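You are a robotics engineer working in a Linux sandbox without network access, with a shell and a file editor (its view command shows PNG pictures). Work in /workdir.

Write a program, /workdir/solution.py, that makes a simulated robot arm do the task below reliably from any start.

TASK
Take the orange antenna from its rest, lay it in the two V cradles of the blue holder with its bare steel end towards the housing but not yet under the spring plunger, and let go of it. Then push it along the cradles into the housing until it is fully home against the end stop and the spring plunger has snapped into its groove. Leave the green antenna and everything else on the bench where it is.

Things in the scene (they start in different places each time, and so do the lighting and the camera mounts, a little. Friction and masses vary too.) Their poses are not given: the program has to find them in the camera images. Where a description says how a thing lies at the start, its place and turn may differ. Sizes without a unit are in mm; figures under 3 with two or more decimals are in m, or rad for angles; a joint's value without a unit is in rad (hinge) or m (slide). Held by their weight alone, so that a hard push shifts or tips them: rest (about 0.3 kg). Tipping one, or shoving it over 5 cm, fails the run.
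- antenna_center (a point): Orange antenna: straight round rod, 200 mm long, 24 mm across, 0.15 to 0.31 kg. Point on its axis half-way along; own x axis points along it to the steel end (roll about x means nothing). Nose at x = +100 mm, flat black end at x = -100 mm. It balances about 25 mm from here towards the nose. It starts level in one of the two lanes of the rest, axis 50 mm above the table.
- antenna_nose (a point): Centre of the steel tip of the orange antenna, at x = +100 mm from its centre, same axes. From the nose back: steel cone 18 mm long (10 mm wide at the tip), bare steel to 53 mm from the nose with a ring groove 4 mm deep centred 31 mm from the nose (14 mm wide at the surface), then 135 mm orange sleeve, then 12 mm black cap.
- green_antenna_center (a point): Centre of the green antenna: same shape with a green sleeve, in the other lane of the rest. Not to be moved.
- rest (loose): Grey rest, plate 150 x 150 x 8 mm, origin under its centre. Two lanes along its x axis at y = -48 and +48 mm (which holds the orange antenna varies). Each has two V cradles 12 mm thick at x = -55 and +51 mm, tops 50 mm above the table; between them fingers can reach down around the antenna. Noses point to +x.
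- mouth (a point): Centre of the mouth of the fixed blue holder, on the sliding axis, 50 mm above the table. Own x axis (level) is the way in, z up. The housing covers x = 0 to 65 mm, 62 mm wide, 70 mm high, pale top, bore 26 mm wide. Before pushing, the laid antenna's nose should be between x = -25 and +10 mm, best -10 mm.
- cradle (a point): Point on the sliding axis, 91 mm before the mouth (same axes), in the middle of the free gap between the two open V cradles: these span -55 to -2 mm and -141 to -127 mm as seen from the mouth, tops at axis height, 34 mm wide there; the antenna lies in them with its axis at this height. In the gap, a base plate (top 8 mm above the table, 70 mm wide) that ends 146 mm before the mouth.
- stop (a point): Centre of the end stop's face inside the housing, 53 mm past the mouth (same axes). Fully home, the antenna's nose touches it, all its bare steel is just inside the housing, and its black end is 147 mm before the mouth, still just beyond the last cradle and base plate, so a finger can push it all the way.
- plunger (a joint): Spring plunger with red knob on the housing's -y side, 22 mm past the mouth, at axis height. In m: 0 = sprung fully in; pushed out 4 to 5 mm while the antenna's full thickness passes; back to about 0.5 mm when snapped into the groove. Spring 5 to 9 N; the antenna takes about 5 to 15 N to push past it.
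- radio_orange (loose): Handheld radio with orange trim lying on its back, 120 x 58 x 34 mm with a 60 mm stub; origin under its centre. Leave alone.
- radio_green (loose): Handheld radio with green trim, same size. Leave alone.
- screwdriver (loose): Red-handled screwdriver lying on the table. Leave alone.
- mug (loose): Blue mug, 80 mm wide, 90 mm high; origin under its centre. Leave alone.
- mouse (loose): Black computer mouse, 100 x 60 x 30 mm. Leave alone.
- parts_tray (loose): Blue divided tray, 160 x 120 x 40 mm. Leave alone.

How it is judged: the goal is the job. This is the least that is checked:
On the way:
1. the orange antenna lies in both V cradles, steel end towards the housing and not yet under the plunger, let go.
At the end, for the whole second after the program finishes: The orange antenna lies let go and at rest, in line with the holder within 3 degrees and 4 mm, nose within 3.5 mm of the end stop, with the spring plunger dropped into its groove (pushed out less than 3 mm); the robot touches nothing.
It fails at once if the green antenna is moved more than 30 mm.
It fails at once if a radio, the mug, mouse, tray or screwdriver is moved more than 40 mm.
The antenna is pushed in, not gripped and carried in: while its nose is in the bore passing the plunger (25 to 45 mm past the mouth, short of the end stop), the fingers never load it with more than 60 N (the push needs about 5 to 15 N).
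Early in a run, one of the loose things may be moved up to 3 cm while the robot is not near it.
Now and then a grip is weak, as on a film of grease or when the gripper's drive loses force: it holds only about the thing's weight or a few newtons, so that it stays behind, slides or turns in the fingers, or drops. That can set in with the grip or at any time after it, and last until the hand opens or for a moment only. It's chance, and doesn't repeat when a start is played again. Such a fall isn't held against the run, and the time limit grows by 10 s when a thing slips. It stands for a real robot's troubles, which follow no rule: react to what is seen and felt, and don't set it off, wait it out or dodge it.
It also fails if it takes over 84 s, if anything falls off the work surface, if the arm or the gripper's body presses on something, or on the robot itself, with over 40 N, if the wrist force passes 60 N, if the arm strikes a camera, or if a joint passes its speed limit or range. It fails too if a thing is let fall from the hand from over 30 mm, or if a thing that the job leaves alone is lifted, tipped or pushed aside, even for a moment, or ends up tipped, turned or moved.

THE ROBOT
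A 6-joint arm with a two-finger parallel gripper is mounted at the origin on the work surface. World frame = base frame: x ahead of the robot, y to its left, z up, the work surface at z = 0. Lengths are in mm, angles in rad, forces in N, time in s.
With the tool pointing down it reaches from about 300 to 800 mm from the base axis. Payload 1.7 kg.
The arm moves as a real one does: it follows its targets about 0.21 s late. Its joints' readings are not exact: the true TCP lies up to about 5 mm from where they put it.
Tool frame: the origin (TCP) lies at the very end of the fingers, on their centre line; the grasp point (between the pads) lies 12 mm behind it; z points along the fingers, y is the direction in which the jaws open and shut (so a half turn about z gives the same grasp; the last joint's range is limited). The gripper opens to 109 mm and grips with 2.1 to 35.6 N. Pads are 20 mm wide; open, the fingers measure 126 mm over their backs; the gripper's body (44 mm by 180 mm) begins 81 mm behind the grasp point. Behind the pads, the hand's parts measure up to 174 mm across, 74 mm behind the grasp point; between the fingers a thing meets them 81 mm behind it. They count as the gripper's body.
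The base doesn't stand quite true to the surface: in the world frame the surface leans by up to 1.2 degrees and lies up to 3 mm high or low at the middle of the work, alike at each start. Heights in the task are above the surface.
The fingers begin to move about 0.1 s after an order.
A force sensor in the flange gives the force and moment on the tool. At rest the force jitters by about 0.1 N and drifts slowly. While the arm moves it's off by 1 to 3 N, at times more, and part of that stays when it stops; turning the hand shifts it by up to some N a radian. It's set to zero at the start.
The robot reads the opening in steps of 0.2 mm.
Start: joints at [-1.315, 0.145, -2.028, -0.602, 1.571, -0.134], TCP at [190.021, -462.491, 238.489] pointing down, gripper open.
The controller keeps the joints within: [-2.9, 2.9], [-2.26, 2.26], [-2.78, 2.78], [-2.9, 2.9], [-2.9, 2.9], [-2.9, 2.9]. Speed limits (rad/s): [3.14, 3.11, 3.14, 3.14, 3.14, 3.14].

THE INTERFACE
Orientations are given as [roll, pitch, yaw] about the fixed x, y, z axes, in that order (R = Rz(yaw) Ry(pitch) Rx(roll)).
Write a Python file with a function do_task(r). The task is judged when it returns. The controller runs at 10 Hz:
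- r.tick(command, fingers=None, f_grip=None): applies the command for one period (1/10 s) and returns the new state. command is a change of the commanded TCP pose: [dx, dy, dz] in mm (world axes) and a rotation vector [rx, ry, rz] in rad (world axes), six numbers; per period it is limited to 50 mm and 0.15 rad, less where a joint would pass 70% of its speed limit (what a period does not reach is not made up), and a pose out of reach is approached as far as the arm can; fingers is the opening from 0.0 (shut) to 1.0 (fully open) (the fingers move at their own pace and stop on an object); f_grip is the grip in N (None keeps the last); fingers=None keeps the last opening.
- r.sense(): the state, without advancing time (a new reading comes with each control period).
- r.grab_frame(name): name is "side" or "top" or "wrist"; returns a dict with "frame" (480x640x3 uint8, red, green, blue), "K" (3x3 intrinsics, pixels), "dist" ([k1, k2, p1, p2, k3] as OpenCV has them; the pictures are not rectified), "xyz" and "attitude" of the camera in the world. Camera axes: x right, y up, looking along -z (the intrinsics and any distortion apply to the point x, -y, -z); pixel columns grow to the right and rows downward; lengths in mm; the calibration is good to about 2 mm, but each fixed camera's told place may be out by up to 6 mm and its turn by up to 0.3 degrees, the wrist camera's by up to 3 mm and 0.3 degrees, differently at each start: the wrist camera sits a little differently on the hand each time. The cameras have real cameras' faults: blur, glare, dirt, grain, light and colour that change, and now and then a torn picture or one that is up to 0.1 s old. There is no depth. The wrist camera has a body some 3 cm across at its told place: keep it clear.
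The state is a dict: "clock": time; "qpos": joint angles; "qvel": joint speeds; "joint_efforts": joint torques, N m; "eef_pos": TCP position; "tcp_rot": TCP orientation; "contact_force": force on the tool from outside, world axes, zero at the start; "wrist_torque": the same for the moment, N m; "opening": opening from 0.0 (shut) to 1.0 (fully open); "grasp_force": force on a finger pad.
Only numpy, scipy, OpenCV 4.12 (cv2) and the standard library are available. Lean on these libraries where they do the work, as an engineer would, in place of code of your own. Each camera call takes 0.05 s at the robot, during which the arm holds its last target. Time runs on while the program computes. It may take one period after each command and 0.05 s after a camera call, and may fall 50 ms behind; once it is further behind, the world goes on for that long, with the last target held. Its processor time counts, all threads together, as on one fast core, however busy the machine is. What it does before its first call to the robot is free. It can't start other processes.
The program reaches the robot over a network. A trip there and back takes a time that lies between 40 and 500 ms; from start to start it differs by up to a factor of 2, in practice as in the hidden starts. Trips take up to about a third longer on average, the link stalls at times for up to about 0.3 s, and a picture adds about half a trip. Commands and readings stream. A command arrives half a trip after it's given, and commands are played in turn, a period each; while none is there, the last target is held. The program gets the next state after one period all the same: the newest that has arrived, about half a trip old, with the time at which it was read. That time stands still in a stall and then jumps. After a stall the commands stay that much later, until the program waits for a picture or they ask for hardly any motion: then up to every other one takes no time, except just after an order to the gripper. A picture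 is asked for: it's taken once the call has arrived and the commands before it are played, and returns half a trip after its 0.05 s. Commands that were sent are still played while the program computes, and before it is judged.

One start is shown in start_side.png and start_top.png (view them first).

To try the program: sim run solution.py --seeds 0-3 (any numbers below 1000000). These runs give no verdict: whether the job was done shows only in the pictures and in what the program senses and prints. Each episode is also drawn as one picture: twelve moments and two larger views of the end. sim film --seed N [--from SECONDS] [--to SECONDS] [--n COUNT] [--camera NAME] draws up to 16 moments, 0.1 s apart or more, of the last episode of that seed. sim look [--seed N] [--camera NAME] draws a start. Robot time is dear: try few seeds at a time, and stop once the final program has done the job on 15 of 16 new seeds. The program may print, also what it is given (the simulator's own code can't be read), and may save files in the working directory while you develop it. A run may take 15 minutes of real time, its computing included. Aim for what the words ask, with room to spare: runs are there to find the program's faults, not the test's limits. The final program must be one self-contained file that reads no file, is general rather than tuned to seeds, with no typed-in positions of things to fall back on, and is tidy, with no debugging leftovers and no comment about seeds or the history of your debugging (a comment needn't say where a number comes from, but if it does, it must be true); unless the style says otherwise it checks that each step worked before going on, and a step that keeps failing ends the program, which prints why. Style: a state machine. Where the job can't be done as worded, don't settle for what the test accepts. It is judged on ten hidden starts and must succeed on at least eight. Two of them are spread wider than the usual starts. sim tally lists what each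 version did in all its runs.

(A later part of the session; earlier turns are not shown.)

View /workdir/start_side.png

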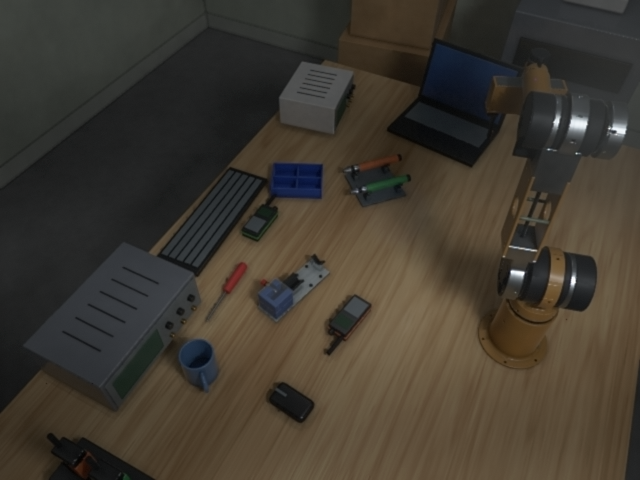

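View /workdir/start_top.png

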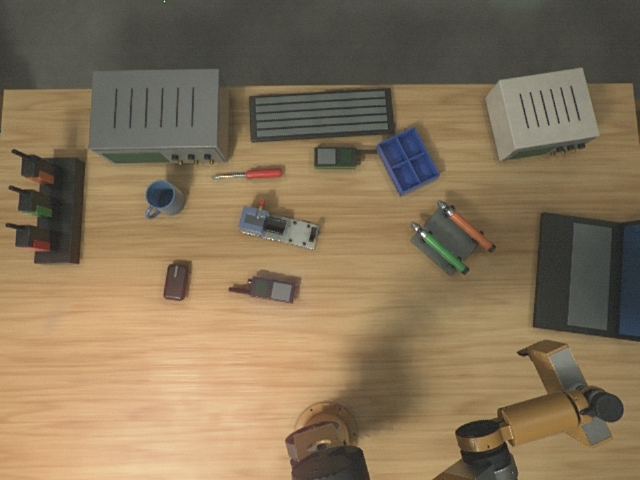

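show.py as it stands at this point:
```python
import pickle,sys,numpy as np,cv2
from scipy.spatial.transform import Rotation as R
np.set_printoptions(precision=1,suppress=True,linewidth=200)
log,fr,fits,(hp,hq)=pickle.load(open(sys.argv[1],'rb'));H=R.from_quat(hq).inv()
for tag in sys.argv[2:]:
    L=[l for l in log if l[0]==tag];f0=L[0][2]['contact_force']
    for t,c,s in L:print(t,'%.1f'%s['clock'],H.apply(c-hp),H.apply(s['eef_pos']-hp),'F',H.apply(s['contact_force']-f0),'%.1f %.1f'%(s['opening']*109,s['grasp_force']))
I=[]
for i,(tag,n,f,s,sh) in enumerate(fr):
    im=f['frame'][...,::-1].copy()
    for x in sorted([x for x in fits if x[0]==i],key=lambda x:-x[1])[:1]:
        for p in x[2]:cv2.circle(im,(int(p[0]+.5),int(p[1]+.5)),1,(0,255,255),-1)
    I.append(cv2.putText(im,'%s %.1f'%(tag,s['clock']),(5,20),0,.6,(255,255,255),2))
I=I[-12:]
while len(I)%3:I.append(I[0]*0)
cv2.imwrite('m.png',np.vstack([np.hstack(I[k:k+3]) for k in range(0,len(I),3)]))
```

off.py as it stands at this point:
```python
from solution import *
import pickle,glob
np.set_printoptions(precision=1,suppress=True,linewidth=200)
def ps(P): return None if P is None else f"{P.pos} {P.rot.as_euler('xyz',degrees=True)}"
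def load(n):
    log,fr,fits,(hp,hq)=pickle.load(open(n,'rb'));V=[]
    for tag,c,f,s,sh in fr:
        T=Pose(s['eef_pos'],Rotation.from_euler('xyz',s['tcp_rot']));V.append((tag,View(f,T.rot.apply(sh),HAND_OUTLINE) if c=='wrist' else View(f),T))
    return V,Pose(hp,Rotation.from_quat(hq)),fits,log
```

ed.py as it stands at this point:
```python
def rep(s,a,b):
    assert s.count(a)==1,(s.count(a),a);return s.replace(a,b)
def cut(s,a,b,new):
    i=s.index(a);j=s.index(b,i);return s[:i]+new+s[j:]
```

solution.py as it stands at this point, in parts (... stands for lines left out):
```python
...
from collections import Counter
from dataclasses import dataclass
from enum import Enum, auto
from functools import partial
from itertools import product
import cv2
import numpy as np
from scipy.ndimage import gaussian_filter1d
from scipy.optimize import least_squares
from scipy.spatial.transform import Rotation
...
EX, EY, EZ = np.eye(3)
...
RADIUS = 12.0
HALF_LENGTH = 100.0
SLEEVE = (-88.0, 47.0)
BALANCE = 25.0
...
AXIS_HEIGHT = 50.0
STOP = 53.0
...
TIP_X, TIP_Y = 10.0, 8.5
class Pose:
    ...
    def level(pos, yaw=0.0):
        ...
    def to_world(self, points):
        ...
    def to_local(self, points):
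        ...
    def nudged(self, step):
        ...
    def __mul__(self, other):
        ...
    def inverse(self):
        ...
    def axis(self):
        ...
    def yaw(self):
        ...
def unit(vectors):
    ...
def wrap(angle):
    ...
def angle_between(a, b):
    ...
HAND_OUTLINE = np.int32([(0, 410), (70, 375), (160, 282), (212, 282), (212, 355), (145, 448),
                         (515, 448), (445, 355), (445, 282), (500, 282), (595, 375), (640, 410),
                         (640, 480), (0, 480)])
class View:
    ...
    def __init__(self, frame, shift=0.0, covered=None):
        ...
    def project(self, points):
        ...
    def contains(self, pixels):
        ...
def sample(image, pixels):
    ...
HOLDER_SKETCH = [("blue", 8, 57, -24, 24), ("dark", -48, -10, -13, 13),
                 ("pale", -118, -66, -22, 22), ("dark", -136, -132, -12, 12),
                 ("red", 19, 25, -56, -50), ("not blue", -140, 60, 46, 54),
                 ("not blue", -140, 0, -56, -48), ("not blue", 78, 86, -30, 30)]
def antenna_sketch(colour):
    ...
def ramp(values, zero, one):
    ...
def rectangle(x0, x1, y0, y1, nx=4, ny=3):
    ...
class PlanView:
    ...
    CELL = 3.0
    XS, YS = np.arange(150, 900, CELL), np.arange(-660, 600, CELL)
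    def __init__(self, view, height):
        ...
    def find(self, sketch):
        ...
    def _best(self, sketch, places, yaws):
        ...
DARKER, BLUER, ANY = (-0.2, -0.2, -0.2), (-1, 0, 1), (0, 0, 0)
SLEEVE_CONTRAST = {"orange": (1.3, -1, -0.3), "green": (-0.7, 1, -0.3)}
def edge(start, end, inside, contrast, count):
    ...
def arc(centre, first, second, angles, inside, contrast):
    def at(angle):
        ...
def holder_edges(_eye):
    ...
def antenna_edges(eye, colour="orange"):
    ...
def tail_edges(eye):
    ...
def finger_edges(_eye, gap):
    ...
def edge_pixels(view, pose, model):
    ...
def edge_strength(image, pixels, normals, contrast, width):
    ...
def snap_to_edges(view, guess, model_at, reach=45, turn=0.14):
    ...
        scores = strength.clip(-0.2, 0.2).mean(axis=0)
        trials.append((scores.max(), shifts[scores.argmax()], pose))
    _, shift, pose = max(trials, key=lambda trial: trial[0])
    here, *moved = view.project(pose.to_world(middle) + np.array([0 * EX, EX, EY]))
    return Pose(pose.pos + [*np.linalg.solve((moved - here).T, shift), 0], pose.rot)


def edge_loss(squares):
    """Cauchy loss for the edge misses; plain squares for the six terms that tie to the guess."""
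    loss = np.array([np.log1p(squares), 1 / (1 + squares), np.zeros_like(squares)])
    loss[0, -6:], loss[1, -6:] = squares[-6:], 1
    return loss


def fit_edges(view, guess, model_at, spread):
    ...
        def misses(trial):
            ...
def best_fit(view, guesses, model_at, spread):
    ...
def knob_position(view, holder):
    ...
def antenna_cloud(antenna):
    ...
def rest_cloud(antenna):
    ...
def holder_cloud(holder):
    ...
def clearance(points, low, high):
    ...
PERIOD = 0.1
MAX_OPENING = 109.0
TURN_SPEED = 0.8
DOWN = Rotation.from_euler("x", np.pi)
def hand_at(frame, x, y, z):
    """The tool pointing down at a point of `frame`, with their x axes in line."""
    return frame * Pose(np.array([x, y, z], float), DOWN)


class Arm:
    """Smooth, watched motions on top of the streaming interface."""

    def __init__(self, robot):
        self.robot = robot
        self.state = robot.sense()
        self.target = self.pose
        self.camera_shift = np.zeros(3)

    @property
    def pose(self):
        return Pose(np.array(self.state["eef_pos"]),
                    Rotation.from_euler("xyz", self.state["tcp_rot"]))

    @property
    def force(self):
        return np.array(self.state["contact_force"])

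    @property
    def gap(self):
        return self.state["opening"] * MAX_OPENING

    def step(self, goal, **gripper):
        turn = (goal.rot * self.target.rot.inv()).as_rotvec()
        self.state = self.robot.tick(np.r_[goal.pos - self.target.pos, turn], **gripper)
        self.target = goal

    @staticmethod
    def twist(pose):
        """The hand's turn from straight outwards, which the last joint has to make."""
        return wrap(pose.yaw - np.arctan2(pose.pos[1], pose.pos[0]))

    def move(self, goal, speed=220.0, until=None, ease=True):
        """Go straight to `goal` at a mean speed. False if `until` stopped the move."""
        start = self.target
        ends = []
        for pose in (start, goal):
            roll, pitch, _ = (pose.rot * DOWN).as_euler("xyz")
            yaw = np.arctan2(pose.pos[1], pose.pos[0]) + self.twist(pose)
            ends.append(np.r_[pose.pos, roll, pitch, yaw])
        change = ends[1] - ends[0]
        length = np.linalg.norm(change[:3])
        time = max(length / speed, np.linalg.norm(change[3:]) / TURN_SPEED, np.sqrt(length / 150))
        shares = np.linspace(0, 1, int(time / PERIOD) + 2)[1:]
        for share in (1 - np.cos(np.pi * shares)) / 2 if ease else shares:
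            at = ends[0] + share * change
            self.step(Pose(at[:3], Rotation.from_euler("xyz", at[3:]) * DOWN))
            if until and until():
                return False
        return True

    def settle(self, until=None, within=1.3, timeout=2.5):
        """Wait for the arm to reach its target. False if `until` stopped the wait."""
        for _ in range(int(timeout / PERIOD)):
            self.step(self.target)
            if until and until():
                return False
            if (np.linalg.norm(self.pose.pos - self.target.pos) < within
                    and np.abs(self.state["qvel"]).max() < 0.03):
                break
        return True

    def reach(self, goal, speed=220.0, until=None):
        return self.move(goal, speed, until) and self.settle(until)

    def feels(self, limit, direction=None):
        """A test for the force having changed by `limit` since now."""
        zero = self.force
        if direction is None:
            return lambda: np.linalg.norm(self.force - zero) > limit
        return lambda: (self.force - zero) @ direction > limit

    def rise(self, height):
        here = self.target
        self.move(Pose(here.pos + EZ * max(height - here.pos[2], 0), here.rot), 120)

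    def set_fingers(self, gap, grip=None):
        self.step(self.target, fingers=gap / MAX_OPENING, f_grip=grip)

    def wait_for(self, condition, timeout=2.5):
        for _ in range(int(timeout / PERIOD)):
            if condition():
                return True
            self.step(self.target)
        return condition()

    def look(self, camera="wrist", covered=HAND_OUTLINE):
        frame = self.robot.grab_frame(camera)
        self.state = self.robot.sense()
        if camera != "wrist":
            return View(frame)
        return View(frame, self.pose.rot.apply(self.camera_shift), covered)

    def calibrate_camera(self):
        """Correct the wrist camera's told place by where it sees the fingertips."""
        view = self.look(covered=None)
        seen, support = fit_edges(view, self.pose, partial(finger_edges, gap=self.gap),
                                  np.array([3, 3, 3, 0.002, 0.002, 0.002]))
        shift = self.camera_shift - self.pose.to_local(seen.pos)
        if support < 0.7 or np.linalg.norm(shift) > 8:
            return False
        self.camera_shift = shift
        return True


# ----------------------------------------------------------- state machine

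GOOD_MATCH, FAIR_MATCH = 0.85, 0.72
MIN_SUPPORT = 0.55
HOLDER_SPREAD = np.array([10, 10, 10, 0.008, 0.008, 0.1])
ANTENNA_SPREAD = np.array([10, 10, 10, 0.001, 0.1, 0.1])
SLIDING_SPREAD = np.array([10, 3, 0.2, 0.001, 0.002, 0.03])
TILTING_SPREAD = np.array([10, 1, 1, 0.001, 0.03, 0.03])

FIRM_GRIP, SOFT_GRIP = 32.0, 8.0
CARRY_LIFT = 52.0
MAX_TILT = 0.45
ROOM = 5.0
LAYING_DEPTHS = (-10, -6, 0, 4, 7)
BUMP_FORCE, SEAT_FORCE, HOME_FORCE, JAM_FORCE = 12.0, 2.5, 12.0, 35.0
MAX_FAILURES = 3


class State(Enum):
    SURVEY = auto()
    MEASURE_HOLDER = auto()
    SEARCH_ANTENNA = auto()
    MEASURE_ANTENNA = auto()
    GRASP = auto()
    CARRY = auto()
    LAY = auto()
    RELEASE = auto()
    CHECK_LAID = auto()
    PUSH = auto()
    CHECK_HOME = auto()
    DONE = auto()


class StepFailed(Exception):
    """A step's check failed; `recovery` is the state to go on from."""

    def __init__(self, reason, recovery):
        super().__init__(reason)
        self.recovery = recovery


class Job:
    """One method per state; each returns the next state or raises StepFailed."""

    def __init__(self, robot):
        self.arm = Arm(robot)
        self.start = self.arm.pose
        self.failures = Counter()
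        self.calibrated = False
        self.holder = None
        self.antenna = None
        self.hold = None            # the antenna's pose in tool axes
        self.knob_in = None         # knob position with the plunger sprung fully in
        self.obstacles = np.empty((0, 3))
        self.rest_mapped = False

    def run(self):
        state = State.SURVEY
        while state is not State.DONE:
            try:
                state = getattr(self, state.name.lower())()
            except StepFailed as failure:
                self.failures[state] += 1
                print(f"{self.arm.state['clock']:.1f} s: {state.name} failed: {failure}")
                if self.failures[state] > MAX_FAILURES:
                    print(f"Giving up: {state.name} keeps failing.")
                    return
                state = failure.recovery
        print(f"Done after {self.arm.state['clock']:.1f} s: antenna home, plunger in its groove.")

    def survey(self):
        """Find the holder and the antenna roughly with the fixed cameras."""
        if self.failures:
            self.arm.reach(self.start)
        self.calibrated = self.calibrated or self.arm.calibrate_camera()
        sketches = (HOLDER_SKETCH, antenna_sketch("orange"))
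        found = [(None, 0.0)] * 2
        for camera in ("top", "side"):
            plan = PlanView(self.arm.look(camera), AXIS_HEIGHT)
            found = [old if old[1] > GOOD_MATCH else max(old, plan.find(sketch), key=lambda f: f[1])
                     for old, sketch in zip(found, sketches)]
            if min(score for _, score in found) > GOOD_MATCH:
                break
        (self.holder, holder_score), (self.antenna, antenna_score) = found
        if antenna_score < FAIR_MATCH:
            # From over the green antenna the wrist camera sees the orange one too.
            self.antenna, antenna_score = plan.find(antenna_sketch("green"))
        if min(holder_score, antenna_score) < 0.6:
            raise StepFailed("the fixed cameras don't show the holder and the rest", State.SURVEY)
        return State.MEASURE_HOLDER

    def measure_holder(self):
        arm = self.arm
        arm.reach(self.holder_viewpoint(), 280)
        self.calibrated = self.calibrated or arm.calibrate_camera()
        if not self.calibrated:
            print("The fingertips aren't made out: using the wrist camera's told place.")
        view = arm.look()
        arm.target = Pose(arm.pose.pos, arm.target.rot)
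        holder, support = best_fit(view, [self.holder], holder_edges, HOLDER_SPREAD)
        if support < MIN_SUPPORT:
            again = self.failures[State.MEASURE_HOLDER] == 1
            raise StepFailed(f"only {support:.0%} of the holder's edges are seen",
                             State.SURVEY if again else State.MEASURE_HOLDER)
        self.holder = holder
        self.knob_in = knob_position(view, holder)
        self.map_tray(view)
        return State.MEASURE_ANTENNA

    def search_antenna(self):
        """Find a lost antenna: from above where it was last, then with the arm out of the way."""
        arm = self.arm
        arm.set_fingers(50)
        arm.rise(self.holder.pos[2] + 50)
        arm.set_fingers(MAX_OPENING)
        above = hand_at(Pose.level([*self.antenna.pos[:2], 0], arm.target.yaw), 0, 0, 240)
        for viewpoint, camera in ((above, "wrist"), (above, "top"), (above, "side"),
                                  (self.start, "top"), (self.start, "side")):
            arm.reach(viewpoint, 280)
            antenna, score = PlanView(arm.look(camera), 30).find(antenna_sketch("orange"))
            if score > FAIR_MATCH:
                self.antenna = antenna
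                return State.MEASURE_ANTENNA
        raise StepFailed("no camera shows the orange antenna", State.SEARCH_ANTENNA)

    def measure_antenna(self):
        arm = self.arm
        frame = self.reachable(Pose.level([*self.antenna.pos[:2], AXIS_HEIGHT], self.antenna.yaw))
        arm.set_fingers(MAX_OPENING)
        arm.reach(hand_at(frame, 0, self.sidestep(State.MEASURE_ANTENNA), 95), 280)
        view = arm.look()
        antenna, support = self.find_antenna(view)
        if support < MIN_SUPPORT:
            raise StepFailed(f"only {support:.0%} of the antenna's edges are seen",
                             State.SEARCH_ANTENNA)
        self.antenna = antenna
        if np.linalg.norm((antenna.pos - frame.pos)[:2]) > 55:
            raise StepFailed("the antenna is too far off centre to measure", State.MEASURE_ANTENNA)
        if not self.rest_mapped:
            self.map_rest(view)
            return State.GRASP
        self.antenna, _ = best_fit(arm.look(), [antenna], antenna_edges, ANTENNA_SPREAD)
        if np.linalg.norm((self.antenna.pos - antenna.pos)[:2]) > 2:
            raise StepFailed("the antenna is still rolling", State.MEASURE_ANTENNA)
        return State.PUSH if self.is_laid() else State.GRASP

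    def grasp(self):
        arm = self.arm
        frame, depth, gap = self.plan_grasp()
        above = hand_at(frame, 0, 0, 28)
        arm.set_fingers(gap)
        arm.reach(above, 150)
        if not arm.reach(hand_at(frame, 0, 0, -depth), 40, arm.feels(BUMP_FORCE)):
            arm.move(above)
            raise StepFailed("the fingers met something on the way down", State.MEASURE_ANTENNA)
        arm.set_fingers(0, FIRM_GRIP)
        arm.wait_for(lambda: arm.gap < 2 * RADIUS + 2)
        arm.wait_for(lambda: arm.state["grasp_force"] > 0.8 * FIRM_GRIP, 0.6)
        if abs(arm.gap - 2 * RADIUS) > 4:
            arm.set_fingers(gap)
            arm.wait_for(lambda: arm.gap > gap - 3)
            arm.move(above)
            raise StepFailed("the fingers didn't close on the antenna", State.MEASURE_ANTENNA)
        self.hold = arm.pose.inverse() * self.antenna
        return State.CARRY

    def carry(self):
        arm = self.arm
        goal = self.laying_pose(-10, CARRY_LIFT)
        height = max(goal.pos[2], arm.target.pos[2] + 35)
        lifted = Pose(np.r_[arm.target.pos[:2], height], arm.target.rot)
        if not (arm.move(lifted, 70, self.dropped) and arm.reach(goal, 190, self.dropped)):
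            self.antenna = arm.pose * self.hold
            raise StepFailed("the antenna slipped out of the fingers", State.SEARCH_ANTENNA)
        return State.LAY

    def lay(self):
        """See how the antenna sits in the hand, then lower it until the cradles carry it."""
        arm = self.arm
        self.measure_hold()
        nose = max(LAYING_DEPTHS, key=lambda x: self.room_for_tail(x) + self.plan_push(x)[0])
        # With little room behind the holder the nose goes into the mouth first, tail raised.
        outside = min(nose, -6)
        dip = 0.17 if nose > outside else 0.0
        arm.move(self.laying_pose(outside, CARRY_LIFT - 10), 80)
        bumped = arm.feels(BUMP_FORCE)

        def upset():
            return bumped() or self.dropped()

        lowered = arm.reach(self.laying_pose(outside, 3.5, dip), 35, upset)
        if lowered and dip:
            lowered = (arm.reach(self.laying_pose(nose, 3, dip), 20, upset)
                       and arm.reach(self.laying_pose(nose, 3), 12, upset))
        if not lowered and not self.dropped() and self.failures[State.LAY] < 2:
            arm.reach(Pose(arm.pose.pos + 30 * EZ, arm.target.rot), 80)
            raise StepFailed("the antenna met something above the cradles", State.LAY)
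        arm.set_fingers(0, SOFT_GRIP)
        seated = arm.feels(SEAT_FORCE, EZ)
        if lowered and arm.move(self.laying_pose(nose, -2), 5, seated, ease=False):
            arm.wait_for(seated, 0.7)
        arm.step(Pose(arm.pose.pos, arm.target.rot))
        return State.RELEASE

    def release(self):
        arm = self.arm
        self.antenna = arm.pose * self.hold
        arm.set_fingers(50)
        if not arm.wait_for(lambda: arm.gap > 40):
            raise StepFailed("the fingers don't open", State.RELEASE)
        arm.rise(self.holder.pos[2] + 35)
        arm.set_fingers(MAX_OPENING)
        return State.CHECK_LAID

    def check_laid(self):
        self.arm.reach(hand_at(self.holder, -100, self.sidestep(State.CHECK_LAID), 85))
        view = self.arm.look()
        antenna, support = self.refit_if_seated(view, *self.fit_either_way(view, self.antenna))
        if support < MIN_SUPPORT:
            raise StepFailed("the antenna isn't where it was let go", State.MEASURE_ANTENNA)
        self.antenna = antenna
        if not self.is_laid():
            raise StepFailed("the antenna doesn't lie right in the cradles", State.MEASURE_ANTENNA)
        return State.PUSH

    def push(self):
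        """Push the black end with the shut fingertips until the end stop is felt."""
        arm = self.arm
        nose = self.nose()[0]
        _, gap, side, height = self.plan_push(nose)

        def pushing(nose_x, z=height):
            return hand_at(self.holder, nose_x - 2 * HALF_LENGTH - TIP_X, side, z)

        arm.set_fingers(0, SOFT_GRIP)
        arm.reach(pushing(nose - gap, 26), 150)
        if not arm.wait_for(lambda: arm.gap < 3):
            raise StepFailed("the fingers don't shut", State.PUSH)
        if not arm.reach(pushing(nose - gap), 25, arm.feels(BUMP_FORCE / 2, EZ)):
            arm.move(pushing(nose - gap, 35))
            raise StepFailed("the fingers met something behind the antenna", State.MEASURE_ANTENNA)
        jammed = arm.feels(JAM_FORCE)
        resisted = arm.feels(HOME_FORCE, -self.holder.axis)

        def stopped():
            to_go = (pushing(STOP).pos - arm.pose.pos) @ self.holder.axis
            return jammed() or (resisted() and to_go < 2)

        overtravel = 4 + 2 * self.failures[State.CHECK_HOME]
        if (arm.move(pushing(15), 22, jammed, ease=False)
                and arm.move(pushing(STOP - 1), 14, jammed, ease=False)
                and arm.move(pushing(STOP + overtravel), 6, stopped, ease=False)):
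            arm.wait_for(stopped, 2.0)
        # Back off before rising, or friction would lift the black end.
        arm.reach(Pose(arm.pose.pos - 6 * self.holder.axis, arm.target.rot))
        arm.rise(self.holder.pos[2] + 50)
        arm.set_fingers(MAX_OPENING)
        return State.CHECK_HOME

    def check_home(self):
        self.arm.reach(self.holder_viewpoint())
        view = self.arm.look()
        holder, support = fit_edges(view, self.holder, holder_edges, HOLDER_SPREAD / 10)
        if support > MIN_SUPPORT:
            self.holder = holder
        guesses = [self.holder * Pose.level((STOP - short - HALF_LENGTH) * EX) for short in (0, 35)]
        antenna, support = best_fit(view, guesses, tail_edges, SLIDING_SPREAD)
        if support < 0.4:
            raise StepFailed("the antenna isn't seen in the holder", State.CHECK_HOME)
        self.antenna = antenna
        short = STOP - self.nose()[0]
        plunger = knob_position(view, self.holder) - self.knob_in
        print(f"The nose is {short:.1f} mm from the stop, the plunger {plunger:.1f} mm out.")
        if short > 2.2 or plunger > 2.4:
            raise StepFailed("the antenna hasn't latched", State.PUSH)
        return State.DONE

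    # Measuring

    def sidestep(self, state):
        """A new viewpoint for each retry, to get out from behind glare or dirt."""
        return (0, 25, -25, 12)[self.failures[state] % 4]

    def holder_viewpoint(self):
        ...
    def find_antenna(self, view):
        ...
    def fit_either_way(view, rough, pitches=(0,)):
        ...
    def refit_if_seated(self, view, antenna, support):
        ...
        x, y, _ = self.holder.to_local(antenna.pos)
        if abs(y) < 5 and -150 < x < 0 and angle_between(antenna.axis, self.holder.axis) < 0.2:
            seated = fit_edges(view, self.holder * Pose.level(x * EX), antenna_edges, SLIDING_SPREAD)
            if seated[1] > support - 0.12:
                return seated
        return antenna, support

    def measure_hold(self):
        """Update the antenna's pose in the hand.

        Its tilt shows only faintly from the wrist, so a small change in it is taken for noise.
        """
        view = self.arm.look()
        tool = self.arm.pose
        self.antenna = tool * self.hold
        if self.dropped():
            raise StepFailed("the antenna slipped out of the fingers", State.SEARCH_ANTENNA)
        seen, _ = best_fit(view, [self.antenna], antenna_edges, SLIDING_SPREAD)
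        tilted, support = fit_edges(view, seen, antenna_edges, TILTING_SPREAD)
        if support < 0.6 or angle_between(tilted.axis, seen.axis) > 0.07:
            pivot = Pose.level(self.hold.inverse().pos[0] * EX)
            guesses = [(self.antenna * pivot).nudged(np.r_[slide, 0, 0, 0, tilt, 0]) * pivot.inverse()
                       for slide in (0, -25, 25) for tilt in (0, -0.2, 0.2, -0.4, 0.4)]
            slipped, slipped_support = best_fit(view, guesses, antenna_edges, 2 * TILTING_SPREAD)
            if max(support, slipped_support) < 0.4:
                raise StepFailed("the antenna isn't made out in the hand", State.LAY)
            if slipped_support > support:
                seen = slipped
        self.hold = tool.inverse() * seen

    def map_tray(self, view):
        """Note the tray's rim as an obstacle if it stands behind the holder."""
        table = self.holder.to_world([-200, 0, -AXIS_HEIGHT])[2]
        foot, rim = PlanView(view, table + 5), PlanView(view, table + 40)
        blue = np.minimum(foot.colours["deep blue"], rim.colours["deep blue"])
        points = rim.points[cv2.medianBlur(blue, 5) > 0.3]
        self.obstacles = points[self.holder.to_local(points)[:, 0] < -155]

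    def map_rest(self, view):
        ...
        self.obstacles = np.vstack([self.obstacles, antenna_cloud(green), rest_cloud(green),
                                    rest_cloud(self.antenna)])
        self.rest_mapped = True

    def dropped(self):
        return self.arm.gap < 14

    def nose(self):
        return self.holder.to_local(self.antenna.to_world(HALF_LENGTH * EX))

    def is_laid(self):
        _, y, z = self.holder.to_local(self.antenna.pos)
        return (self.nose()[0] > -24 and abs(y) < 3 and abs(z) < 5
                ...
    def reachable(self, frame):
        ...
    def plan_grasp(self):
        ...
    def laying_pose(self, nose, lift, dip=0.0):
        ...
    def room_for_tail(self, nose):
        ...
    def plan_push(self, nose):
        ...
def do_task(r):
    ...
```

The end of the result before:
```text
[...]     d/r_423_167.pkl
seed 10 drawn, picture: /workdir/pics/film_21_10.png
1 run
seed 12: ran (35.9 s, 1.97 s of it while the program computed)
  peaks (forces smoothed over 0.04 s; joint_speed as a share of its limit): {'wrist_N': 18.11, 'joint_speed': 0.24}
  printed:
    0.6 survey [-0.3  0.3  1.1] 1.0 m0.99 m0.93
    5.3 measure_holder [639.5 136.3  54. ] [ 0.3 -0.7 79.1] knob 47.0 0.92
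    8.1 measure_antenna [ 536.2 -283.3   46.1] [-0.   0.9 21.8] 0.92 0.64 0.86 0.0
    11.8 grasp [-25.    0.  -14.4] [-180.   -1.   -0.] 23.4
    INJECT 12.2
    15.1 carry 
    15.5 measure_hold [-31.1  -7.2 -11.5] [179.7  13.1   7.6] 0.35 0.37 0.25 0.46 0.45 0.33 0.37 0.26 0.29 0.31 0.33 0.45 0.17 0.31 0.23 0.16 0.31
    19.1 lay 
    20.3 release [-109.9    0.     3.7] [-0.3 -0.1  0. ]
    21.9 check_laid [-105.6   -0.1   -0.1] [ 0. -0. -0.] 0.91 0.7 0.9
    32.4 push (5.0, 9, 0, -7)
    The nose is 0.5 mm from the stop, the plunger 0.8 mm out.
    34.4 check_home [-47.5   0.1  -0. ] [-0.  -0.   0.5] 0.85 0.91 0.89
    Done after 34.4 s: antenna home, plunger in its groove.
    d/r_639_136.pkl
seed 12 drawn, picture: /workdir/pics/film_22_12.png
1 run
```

```bash
cd /workdir; python3 show.py d/r_639_136.pkl lay | awk 'NR%2'; sim film --seed 12 --from 12 --to 21 --n 12 --camera wrist;  sim film --seed 12 --from 13 --to 19 --n 4 --camera side; ls -t pics | head -2
```

```text
lay 16.8 [-84.4  -0.4  35.8] [-84.8   0.   37.9] F [0. 0. 0.] 23.9 2.1
lay 17.0 [-82.3  -2.6  25.6] [-84.7   0.   37.9] F [-0.1  0.2 -0.1] 23.9 2.1
lay 17.2 [-81.8  -3.   22.9] [-84.9  -0.9  34. ] F [1.  0.9 1.1] 23.9 2.1
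lay 17.4 [-81.8  -3.   17.9] [-81.8  -1.9  26.3] F [1.  0.8 0.7] 24.0 2.1
lay 17.6 [-81.8  -3.    9.3] [-80.8  -2.4  22.4] F [0.9 0.1 0.8] 24.0 2.1
lay 17.8 [-81.8  -3.   -0.7] [-82.3  -1.7  16.6] F [0.8 1.2 0.8] 24.0 2.1
lay 18.0 [-81.8  -3.   -9.3] [-81.9  -3.4   9.4] F [0.6 0.2 1.9] 24.2 2.1
lay 18.2 [-81.8  -3.  -14.3] [-81.5  -4.3   1.7] F [ 0.6 -0.3  0.7] 24.2 2.1
lay 18.4 [-81.8  -3.  -15. ] [-81.7  -3.5  -8.6] F [1.1 3.2 4.1] 25.0 2.1
lay 18.6 [-81.8  -3.  -15. ] [-81.7  -2.8 -13.6] F [1.3 4.3 3.7] 26.5 2.1
lay 18.8 [-81.8  -3.  -15. ] [-81.7  -3.  -14.6] F [1.3 3.6 3.4] 27.6 2.1
lay 19.0 [-81.8  -3.  -16. ] [-81.7  -3.  -14.8] F [0.8 5.7 6. ] 24.9 7.8
picture: /workdir/pics/part_0_12.png
picture: /workdir/pics/part_1_12.png
part_1_12.png
part_0_12.png
```

View /workdir/pics/part_0_12.png

View /workdir/m.png

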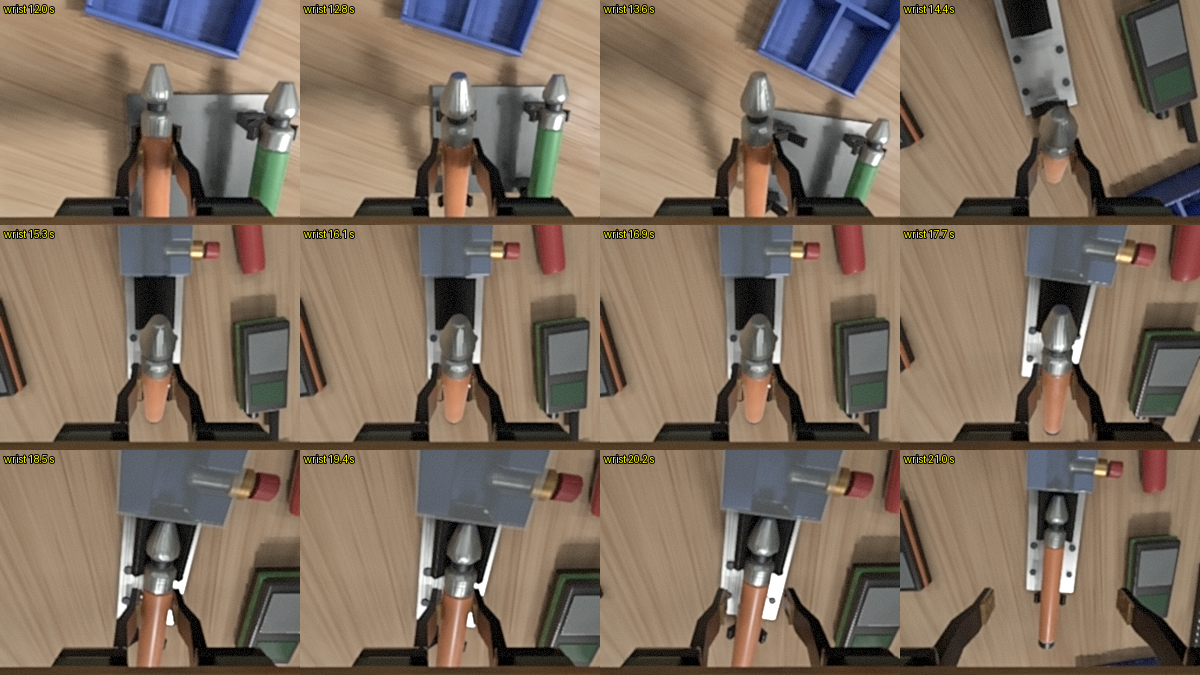

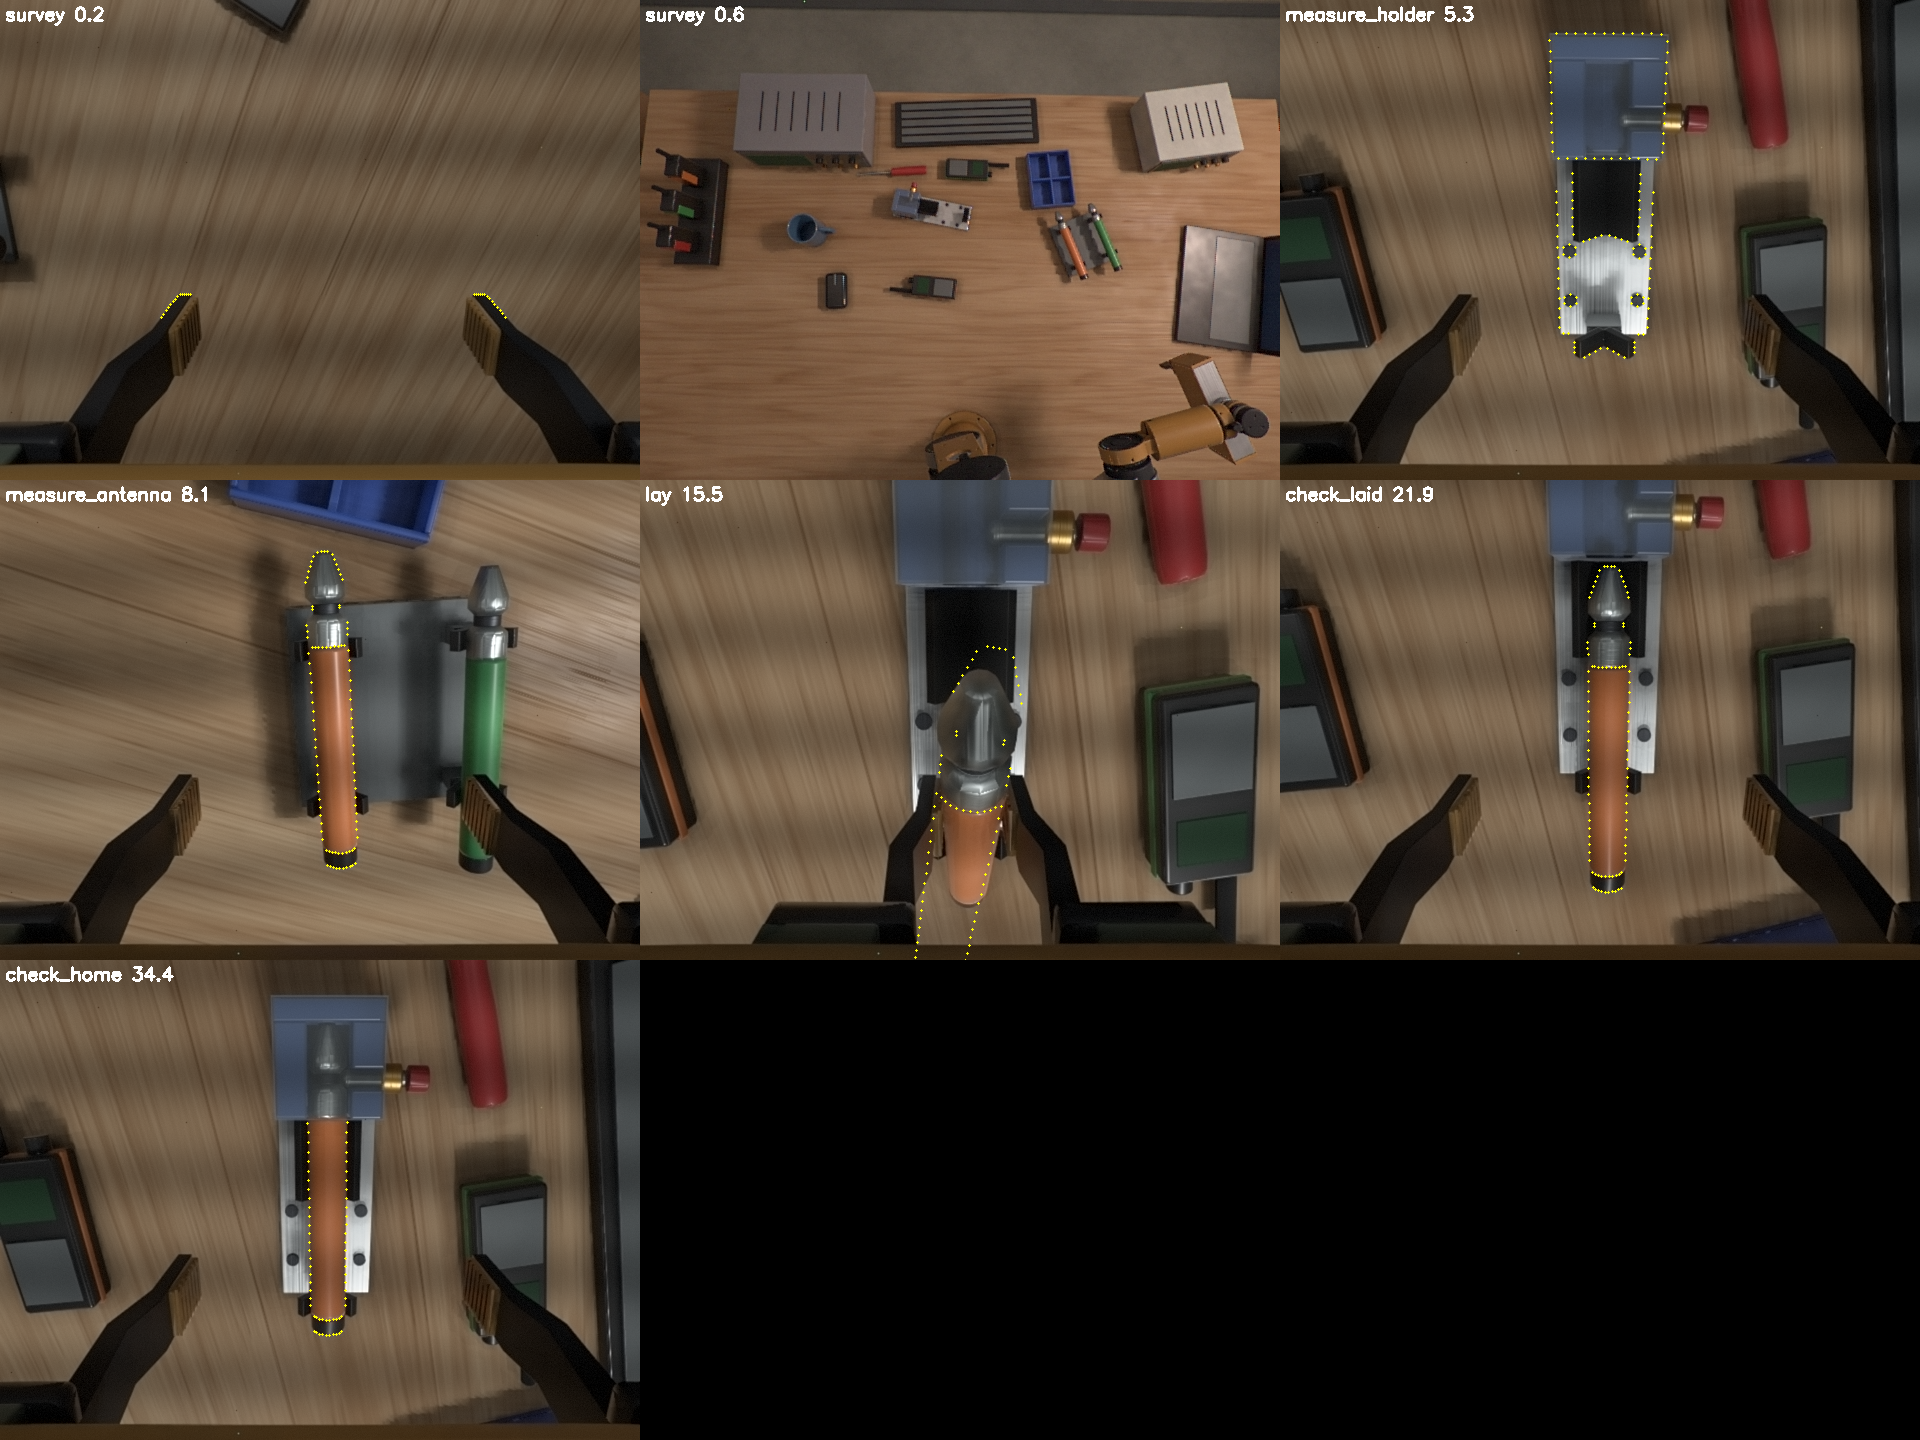

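```bash
cd /workdir; python3 - <<'E'
from off import *
R=[]
for n in sorted(glob.glob('d/r_*')):
    V,H,fits,log=load(n);L=[s for t,c,s in log];T=[t for t,c,s in log]
    if 'release' not in T:continue
    r=T.index('release');i=[k for k in range(T.index('lay'),r) if L[k]['grasp_force']>25]
    if not i:continue
    i=i[-1];j=[k for k in range(r,r+15) if L[k]['opening']*109>30][0]
    m=lambda a,k:np.mean([s[k] for s in L[a:a+4]],0)
    Rt=Rotation.from_euler('xyz',L[i]['tcp_rot']).inv();f=Rt.apply(m(i-1,'contact_force')-m(j,'contact_force'));q=Rt.apply(m(i-1,'wrist_torque')-m(j,'wrist_torque'))*1e3
    g=Rt.apply(-EZ);x=-q[1]/f[2]+g[0]*150;R.append(x);print(n,f,q,round(g[0]*150,1),round(x,1))
print(np.median(R))
E
python3 - <<'E'
from ed import *
s=open('vis.py').read()
s=rep(s,"def edge_loss",'''def shortlist(view, guesses, model_at, count):
    """The rough poses whose edges show best in the picture."""
    image = cv2.GaussianBlur(view.image, (0, 0), 2.0)

    def score(pose):
        model = model_at(pose.to_local(view.camera.pos))
        at, normals = edge_pixels(view, pose, model)
        strength = edge_strength(image, at[:, None], normals, model[:, 3], 4).clip(-0.2, 0.2)
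        return strength[view.contains(at[:, None])].sum()

    return sorted(guesses, key=score)[-count:]


def edge_loss''')
open('vis.py','w').write(s)
s=open('ctl.py').read()
s=cut(s,"    def measure_hold","    def map_tray",'''    def measure_hold(self):
        """Update the antenna's pose in the hand; returns whether it has kept its place there.

        Its tilt shows only faintly from the wrist, so a small change in it is taken for noise.
        """
        view = self.arm.look()
        self.check_held()
        tool = self.arm.pose
        before = tool * self.hold
        seen, _ = best_fit(view, [before], antenna_edges, SLIDING_SPREAD)
        tilted, support = fit_edges(view, seen, antenna_edges, TILTING_SPREAD)
        if support < 0.6 or angle_between(tilted.axis, before.axis) > 0.07:
            pivot = self.hold.inverse().pos[0] * EX
            guesses = [before.nudged(np.r_[pivot, 0, tilt, 0]) * Pose.level(slide * EX - pivot)
                       for slide in range(-30, 31, 6) for tilt in np.linspace(-0.96, 0.96, 17)]
            slipped, support = max([(seen, support)] + [
                fit_edges(view, guess, antenna_edges, SLIPPED_SPREAD)
                for guess in shortlist(view, guesses, antenna_edges, 6)], key=lambda fit: fit[1])
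            seen = slipped if support > 0.45 else before
        self.hold = tool.inverse() * seen
        return (support > 0.45 and angle_between(seen.axis, before.axis) < 0.16
                and np.linalg.norm(seen.pos - before.pos) < 8)

''')
s=rep(s,"TILTING_SPREAD = ","SLIPPED_SPREAD = np.array([10, 2, 4, 0.001, 0.05, 0.02])\nTILTING_SPREAD = ")
s=rep(s,"    def nose(self)",'''    def check_held(self):
        if self.dropped():
            self.antenna = self.arm.pose * self.hold
            raise StepFailed("the antenna slipped out of the fingers", State.SEARCH_ANTENNA)

    def nose(self)''')
s=rep(s,"    CARRY = auto()","    LIFT = auto()\n    PUT_BACK = auto()\n    CARRY = auto()")
s=cut(s,"        return State.CARRY","        return State.LAY",'''        self.grasp_pose = arm.target
        return State.LIFT

    def lift(self):
        arm = self.arm
        lifted = max(self.laying_pose(-10, CARRY_LIFT).pos[2], arm.target.pos[2] + 35)
        arm.reach(Pose(np.r_[arm.target.pos[:2], lifted], arm.target.rot), 70, self.dropped)
        self.check_held()
        firm = self.measure_hold() and arm.wait_for(
            lambda: arm.state["grasp_force"] > FIRM_GRIP / 3, 0.2)
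        if not firm and self.failures[State.LIFT] < 2:
            raise StepFailed("the grip is weak", State.PUT_BACK)
        return State.CARRY

    def put_back(self):
        """Set the antenna down where it was picked up, to take it afresh."""
        arm = self.arm
        arm.set_fingers(0, SOFT_GRIP)
        if not arm.reach(self.grasp_pose, 40, arm.feels(BUMP_FORCE, EZ)):
            arm.halt()
        self.let_go()
        return State.MEASURE_ANTENNA

    def carry(self):
        self.arm.reach(self.laying_pose(-10, CARRY_LIFT), 190, self.dropped)
        self.check_held()
''')
s=cut(s,"    def release(self)","    def check_laid",'''    def release(self):
        self.antenna = self.arm.pose * self.hold
        if not self.let_go():
            raise StepFailed("the fingers don't open", State.RELEASE)
        return State.CHECK_LAID

''')
s=rep(s,"    # Measuring\n",'''    # Handling and measuring

    def let_go(self):
        """Open the fingers a little and draw them up, clear of the antenna."""
        arm = self.arm
        arm.set_fingers(44)
        if not arm.wait_for(lambda: arm.gap > 36):
            return False
        arm.rise(self.holder.pos[2] + 35)
        arm.set_fingers(MAX_OPENING)
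        return True
''')
s=rep(s,"        arm.step(Pose(arm.pose.pos, arm.target.rot))\n","        arm.halt()\n")
s=rep(s,"    def rise(self",'''    def halt(self):
        """Take back whatever the commands have run ahead of the arm."""
        self.step(Pose(self.pose.pos, self.target.rot))

    def rise(self''')
s=rep(s,'''        self.measure_hold()
        nose =''','''        if not self.measure_hold():
            arm.set_fingers(0, SOFT_GRIP)       # so that the cradles can turn it level
        nose =''')
s=rep(s,"        self.knob_in = None ","        self.grasp_pose = None\n        self.knob_in = None ")
s=rep(s,'''        antenna, support = self.refit_if_seated(view, *self.fit_either_way(view, self.antenna))
''','''        expected = self.holder * Pose.level(self.holder.to_local(self.antenna.pos) * EX)
        antenna, support = self.refit_if_seated(view, *self.fit_either_way(view, expected))
''')
open('ctl.py','w').write(s)
E
cat vis.py ctl.py > solution.py; cat > t6.py <<'E'
from off import *
import types,time
for n in sorted(glob.glob('d/r_*')):
  V,H,fits,_=load(n)
  for tag,v,T in [v for v in V if v[0] in('lay','lift')][:2]:
    j=Job.__new__(Job);j.arm=types.SimpleNamespace(look=lambda:v,pose=T,gap=24);o=n
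    for sl,t in((0,0),(17,0),(0,.3)):
        j.hold=Pose(np.r_[0,0,-14.],DOWN*Rotation.from_euler('y',t))*Pose.level((sl-25)*EX);t0=time.process_time();r=j.measure_hold();o+=f' | {r} {ps(j.hold)} {time.process_time()-t0:.1f}'
    print(o)
E
python3 t6.py
```

```text
d/r_423_167.pkl [-0.6 -0.2  1.8] [ 1.3 22.4  9.4] -2.5 -15.0
d/r_516_17.pkl [ 0.3 -0.   2.7] [ 0.7 44.6  8.4] -1.2 -17.9
d/r_522_31.pkl [ 0.2 -0.4  2.3] [-0.3 27.5 -3.2] -1.6 -13.5
d/r_531_175.pkl [0.5 0.  2.3] [-6.3 79.7  2.3] 16.3 -18.0
d/r_534_142.pkl [-0.3  0.2  2.5] [-3.2 12.3  3.4] -4.9 -9.9
d/r_584_264.pkl [-0.1 -0.1  1.9] [-2.  32.6 -8.1] 4.5 -12.6
d/r_587_167.pkl [-0.3 -0.6  1.8] [14.  19.3 -9. ] -2.4 -13.1
d/r_589_40.pkl [-0.4 -0.2  2.5] [ 4.5 32.1  3. ] -1.0 -13.7
d/r_593_258.pkl [ 0.3 -0.1  2.8] [ 3.6 32.1  2.3] -3.5 -15.1
d/r_599_83.pkl [0.3 0.3 2.1] [-15.7  22.4 -14. ] -2.9 -13.8
d/r_601_83.pkl [-0.3  0.4  2.5] [-8.2 23.1 -7.8] -3.2 -12.5
d/r_608_256.pkl [-0.2  0.1  2.8] [-0.7 45.8  3.5] 2.8 -13.7
d/r_615_84.pkl [-0.3 -0.  -0.1] [ -27.2 -143.1 -121.7] -1.8 -1783.2
d/r_616_84.pkl [0.2 0.7 1.5] [-4.8 24.8  8.2] -2.7 -19.1
d/r_620_191.pkl [0.1 0.2 1.6] [47.4  1.3 15.1] -3.1 -3.9
d/r_660_62.pkl [-0.1 -0.2  2.1] [ 3.  12.5  2.7] -0.9 -7.0
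-13.688076529038112
d/r_423_167.pkl | None [-25.   0. -14.] [180.    0.   -0.3] 0.1 | None [-24.9   0.  -14.4] [180.    0.   -0.3] 0.1 | None [-24.4   0.  -14.3] [-180.     1.2   -0.2] 0.9
d/r_516_17.pkl | None [-24.9  -1.  -13.9] [-180.    -0.    -0.2] 0.1 | None [-24.8  -1.  -14.1] [180.   -0.   -0.2] 0.1 | None [-24.8  -1.2  -9.2] [180.    3.7  -0.1] 0.9
d/r_522_31.pkl | None [-24.6   0.  -14. ] [180.    0.    0.1] 0.1 | None [-24.6   0.  -14.2] [180.    0.    0.1] 0.1 | None [-24.1   0.   -9.8] [180.    4.4  -0. ] 0.9
d/r_531_175.pkl | None [-22.9   1.2 -11.9] [180.    7.5  -0. ] 0.9 | None [-24.7   1.5 -14.6] [180.    0.   -0.1] 0.1 | None [-22.5   1.2 -10.5] [180.    9.2  -0.1] 0.9
d/r_534_142.pkl | None [-25.1   0.2 -14. ] [180.    0.   -0.2] 0.1 | None [-25.    0.2 -14.6] [-180.     0.    -0.1] 0.1 | None [-24.9   0.2 -14.8] [-180.     1.4   -0.2] 0.9
d/r_584_264.pkl | None [-24.2  -0.2 -14. ] [-180.     0.    -0.1] 0.1 | None [-24.3  -0.2 -13.9] [-180.     0.    -0.1] 0.1 | None [-24.1   0.2  -9.7] [180.    3.7  -0.4] 1.0
d/r_584_264.pkl | None [-24.1  -0.1 -14. ] [180.    0.   -0.1] 0.1 | None [-24.3  -0.  -13.4] [180.    0.   -0.2] 0.1 | None [-23.7   0.3  -9.8] [180.    4.3  -0.4] 1.0
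d/r_587_167.pkl | None [-22.7   0.2 -13.8] [180.  -0.  -0.] 0.1 | None [-22.5   0.2 -14.2] [180.  -0.  -0.] 0.1 | None [-23.8  -0.1  -6.9] [-180.     3.1    0.2] 1.0
d/r_589_40.pkl | None [-25.4   0.  -14. ] [180.   0.   0.] 0.1 | None [-25.3   0.  -14.2] [-180.     0.     0.1] 0.1 | None [-24.3  -0.  -15. ] [-180.     1.2   -0. ] 1.0
d/r_593_258.pkl | None [-25.4   1.4 -14. ] [-180.     0.     0.3] 0.1 | None [-25.2   1.3 -14.4] [180.    0.    0.3] 0.1 | None [-24.9   1.5 -10.9] [-180.     3.5    0.2] 1.0
d/r_599_83.pkl | None [-24.9  -0.4 -14. ] [-180.     0.     0.1] 0.1 | None [-24.7  -0.4 -14.3] [180.   -0.    0.2] 0.1 | None [-25.   -0.2  -9.1] [180.    3.6  -0. ] 1.0
d/r_601_83.pkl | None [-24.8   0.5 -14. ] [180.    0.    0.3] 0.1 | None [-24.7   0.5 -14.4] [180.    0.    0.3] 0.1 | None [-24.4   0.8  -9.6] [-180.     4.2    0.1] 1.0
d/r_608_256.pkl | None [-25.3   0.  -14.1] [180.    0.   -0.1] 0.1 | None [-25.2   0.  -14.8] [180.    0.   -0.1] 0.1 | None [-25.1  -0.1 -18.3] [-180.    -1.5   -0.1] 1.0
d/r_608_256.pkl | None [-25.2   0.  -14.1] [180.    0.   -0.2] 0.1 | None [-25.2   0.  -13.7] [180.    0.   -0.2] 0.1 | None [-24.7  -0.1 -15.5] [-179.9    1.4   -0.2] 1.0
d/r_615_84.pkl | None [-25.5  -1.6 -14. ] [180.    0.   -0.2] 0.1 | None [-25.4  -1.6 -14.2] [180.   -0.   -0.2] 0.1 | None [-24.9  -1.2  -9.3] [180.    4.5  -0.4] 1.0
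d/r_615_84.pkl | None [-25.7  -1.4 -17.8] [-180.   -11.4   -0.1] 1.0 | None [-25.9  -1.3 -16.4] [-180.   -10.5   -0.1] 1.0 | None [-26.2  -1.7 -21.7] [180.  -17.2   0.1] 0.1
d/r_616_84.pkl | None [-24.7  -0.1 -14. ] [-180.     0.     0.1] 0.1 | None [-24.9  -0.2 -14.4] [-180.     0.     0.2] 0.1 | None [-24.5  -0.2 -14.7] [-179.8    1.4    0.1] 1.0
d/r_620_191.pkl | None [-24.5   1.1 -14. ] [-180.     0.    -0.1] 0.1 | None [-24.5   1.1 -14.4] [-180.     0.    -0.1] 0.1 | None [-23.8   1.1 -10.4] [180.    5.8  -0.1] 1.0
d/r_639_136.pkl | None [-44.5  -9.1 -19.4] [-179.8  -14.     6.2] 1.1 | None [-49.2   4.9 -17.4] [179.5 -21.7  -6.1] 1.1 | None [-45.4  -8.8 -15.6] [-179.9  -10.9    5.8] 1.1
d/r_660_62.pkl | None [-24.6  -0.2 -14. ] [180.   -0.    0.1] 0.1 | None [-24.6  -0.2 -14.1] [180.   -0.    0.1] 0.1 | None [-24.6  -0.2 -13.7] [-180.     0.5    0.1] 1.0
Traceback (most recent call last):
  File "<stdin>", line 51, in <module>
  File "/workdir/ed.py", line 4, in cut
    i=s.index(a);j=s.index(b,i);return s[:i]+new+s[j:]
ValueError: substring not found
```

```bash
cd /workdir; python3 -c "
import pickle
F,_=pickle.load(open('d/p1.pkl','rb'))
for t,f,s in F:
  if t in('h2','h3','h5'):print(s['qpos'].round(3))"; grep -c 'def shortlist' vis.py; sed -n '/def grasp/,/def check_laid/p' ctl.py; grep -n '    def ' ctl.py
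```

```text
[ 0.203  0.717 -1.647 -0.794  1.573 -1.545]
[ 0.203  0.717 -1.649 -0.797  1.571 -0.244]
[ 0.203  0.717 -1.645 -0.79   1.572 -2.844]
1
    def grasp(self):
        arm = self.arm
        frame, depth, gap = self.plan_grasp()
        above = hand_at(frame, 0, 0, 28)
        arm.set_fingers(gap)
        arm.reach(above, 150)
        if not arm.reach(hand_at(frame, 0, 0, -depth), 40, arm.feels(BUMP_FORCE)):
            arm.move(above)
            raise StepFailed("the fingers met something on the way down", State.MEASURE_ANTENNA)
        arm.set_fingers(0, FIRM_GRIP)
        arm.wait_for(lambda: arm.gap < 2 * RADIUS + 2)
        arm.wait_for(lambda: arm.state["grasp_force"] > 0.8 * FIRM_GRIP, 0.6)
        if abs(arm.gap - 2 * RADIUS) > 4:
            arm.set_fingers(gap)
            arm.wait_for(lambda: arm.gap > gap - 3)
            arm.move(above)
            raise StepFailed("the fingers didn't close on the antenna", State.MEASURE_ANTENNA)
        self.hold = arm.pose.inverse() * self.antenna
        return State.CARRY

    def carry(self):
        arm = self.arm
        goal = self.laying_pose(-10, CARRY_LIFT)
        height = max(goal.pos[2], arm.target.pos[2] + 35)
        lifted = Pose(np.r_[arm.target.pos[:2], height], arm.target.rot)
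        if not (arm.move(lifted, 70, self.dropped) and arm.reach(goal, 190, self.dropped)):
            self.antenna = arm.pose * self.hold
            raise StepFailed("the antenna slipped out of the fingers", State.SEARCH_ANTENNA)
        return State.LAY

    def lay(self):
        """See how the antenna sits in the hand, then lower it until the cradles carry it."""
        arm = self.arm
        self.measure_hold()
        nose = max(LAYING_DEPTHS, key=lambda x: self.room_for_tail(x) + self.plan_push(x)[0])
        # With little room behind the holder the nose goes into the mouth first, tail raised.
        outside = min(nose, -6)
        dip = 0.17 if nose > outside else 0.0
        arm.move(self.laying_pose(outside, CARRY_LIFT - 10), 80)
        bumped = arm.feels(BUMP_FORCE)

        def upset():
            return bumped() or self.dropped()

        lowered = arm.reach(self.laying_pose(outside, 3.5, dip), 35, upset)
        if lowered and dip:
            lowered = (arm.reach(self.laying_pose(nose, 3, dip), 20, upset)
                       and arm.reach(self.laying_pose(nose, 3), 12, upset))
        if not lowered and not self.dropped() and self.failures[State.LAY] < 2:
            arm.reach(Pose(arm.pose.pos + 30 * EZ, arm.target.rot), 80)
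            raise StepFailed("the antenna met something above the cradles", State.LAY)
        arm.set_fingers(0, SOFT_GRIP)
        seated = arm.feels(SEAT_FORCE, EZ)
        if lowered and arm.move(self.laying_pose(nose, -2), 5, seated, ease=False):
            arm.wait_for(seated, 0.7)
        arm.step(Pose(arm.pose.pos, arm.target.rot))
        return State.RELEASE

    def release(self):
        arm = self.arm
        self.antenna = arm.pose * self.hold
        arm.set_fingers(50)
        if not arm.wait_for(lambda: arm.gap > 40):
            raise StepFailed("the fingers don't open", State.RELEASE)
        arm.rise(self.holder.pos[2] + 35)
        arm.set_fingers(MAX_OPENING)
        return State.CHECK_LAID

    def check_laid(self):
55:    def __init__(self, robot):
62:    def pose(self):
67:    def force(self):
71:    def gap(self):
74:    def step(self, goal, **gripper):
80:    def twist(pose):
84:    def move(self, goal, speed=220.0, until=None, ease=True):
103:    def settle(self, until=None, within=1.3, timeout=2.5):
114:    def reach(self, goal, speed=220.0, until=None):
117:    def feels(self, limit, direction=None):
124:    def rise(self, height):
128:    def set_fingers(self, gap, grip=None):
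131:    def wait_for(self, condition, timeout=2.5):
138:    def look(self, camera="wrist", covered=HAND_OUTLINE):
145:    def calibrate_camera(self):
193:    def __init__(self, reason, recovery):
201:    def __init__(self, robot):
213:    def run(self):
227:    def survey(self):
248:    def measure_holder(self):
266:    def search_antenna(self):
282:    def measure_antenna(self):
303:    def grasp(self):
323:    def carry(self):
333:    def lay(self):
344:        def upset():
361:    def release(self):
371:    def check_laid(self):
382:    def push(self):
388:        def pushing(nose_x, z=height):
401:        def stopped():
416:    def check_home(self):
436:    def sidestep(self, state):
440:    def holder_viewpoint(self):
444:    def find_antenna(self, view):
460:    def fit_either_way(view, rough, pitches=(0,)):
468:    def refit_if_seated(self, view, antenna, support):
477:    def measure_hold(self):
500:    def map_tray(self, view):
508:    def map_rest(self, view):
516:    def dropped(self):
519:    def nose(self):
522:    def is_laid(self):
529:    def reachable(self, frame):
533:    def plan_grasp(self):
550:    def laying_pose(self, nose, lift, dip=0.0):
560:    def room_for_tail(self, nose):
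565:    def plan_push(self, nose):
```

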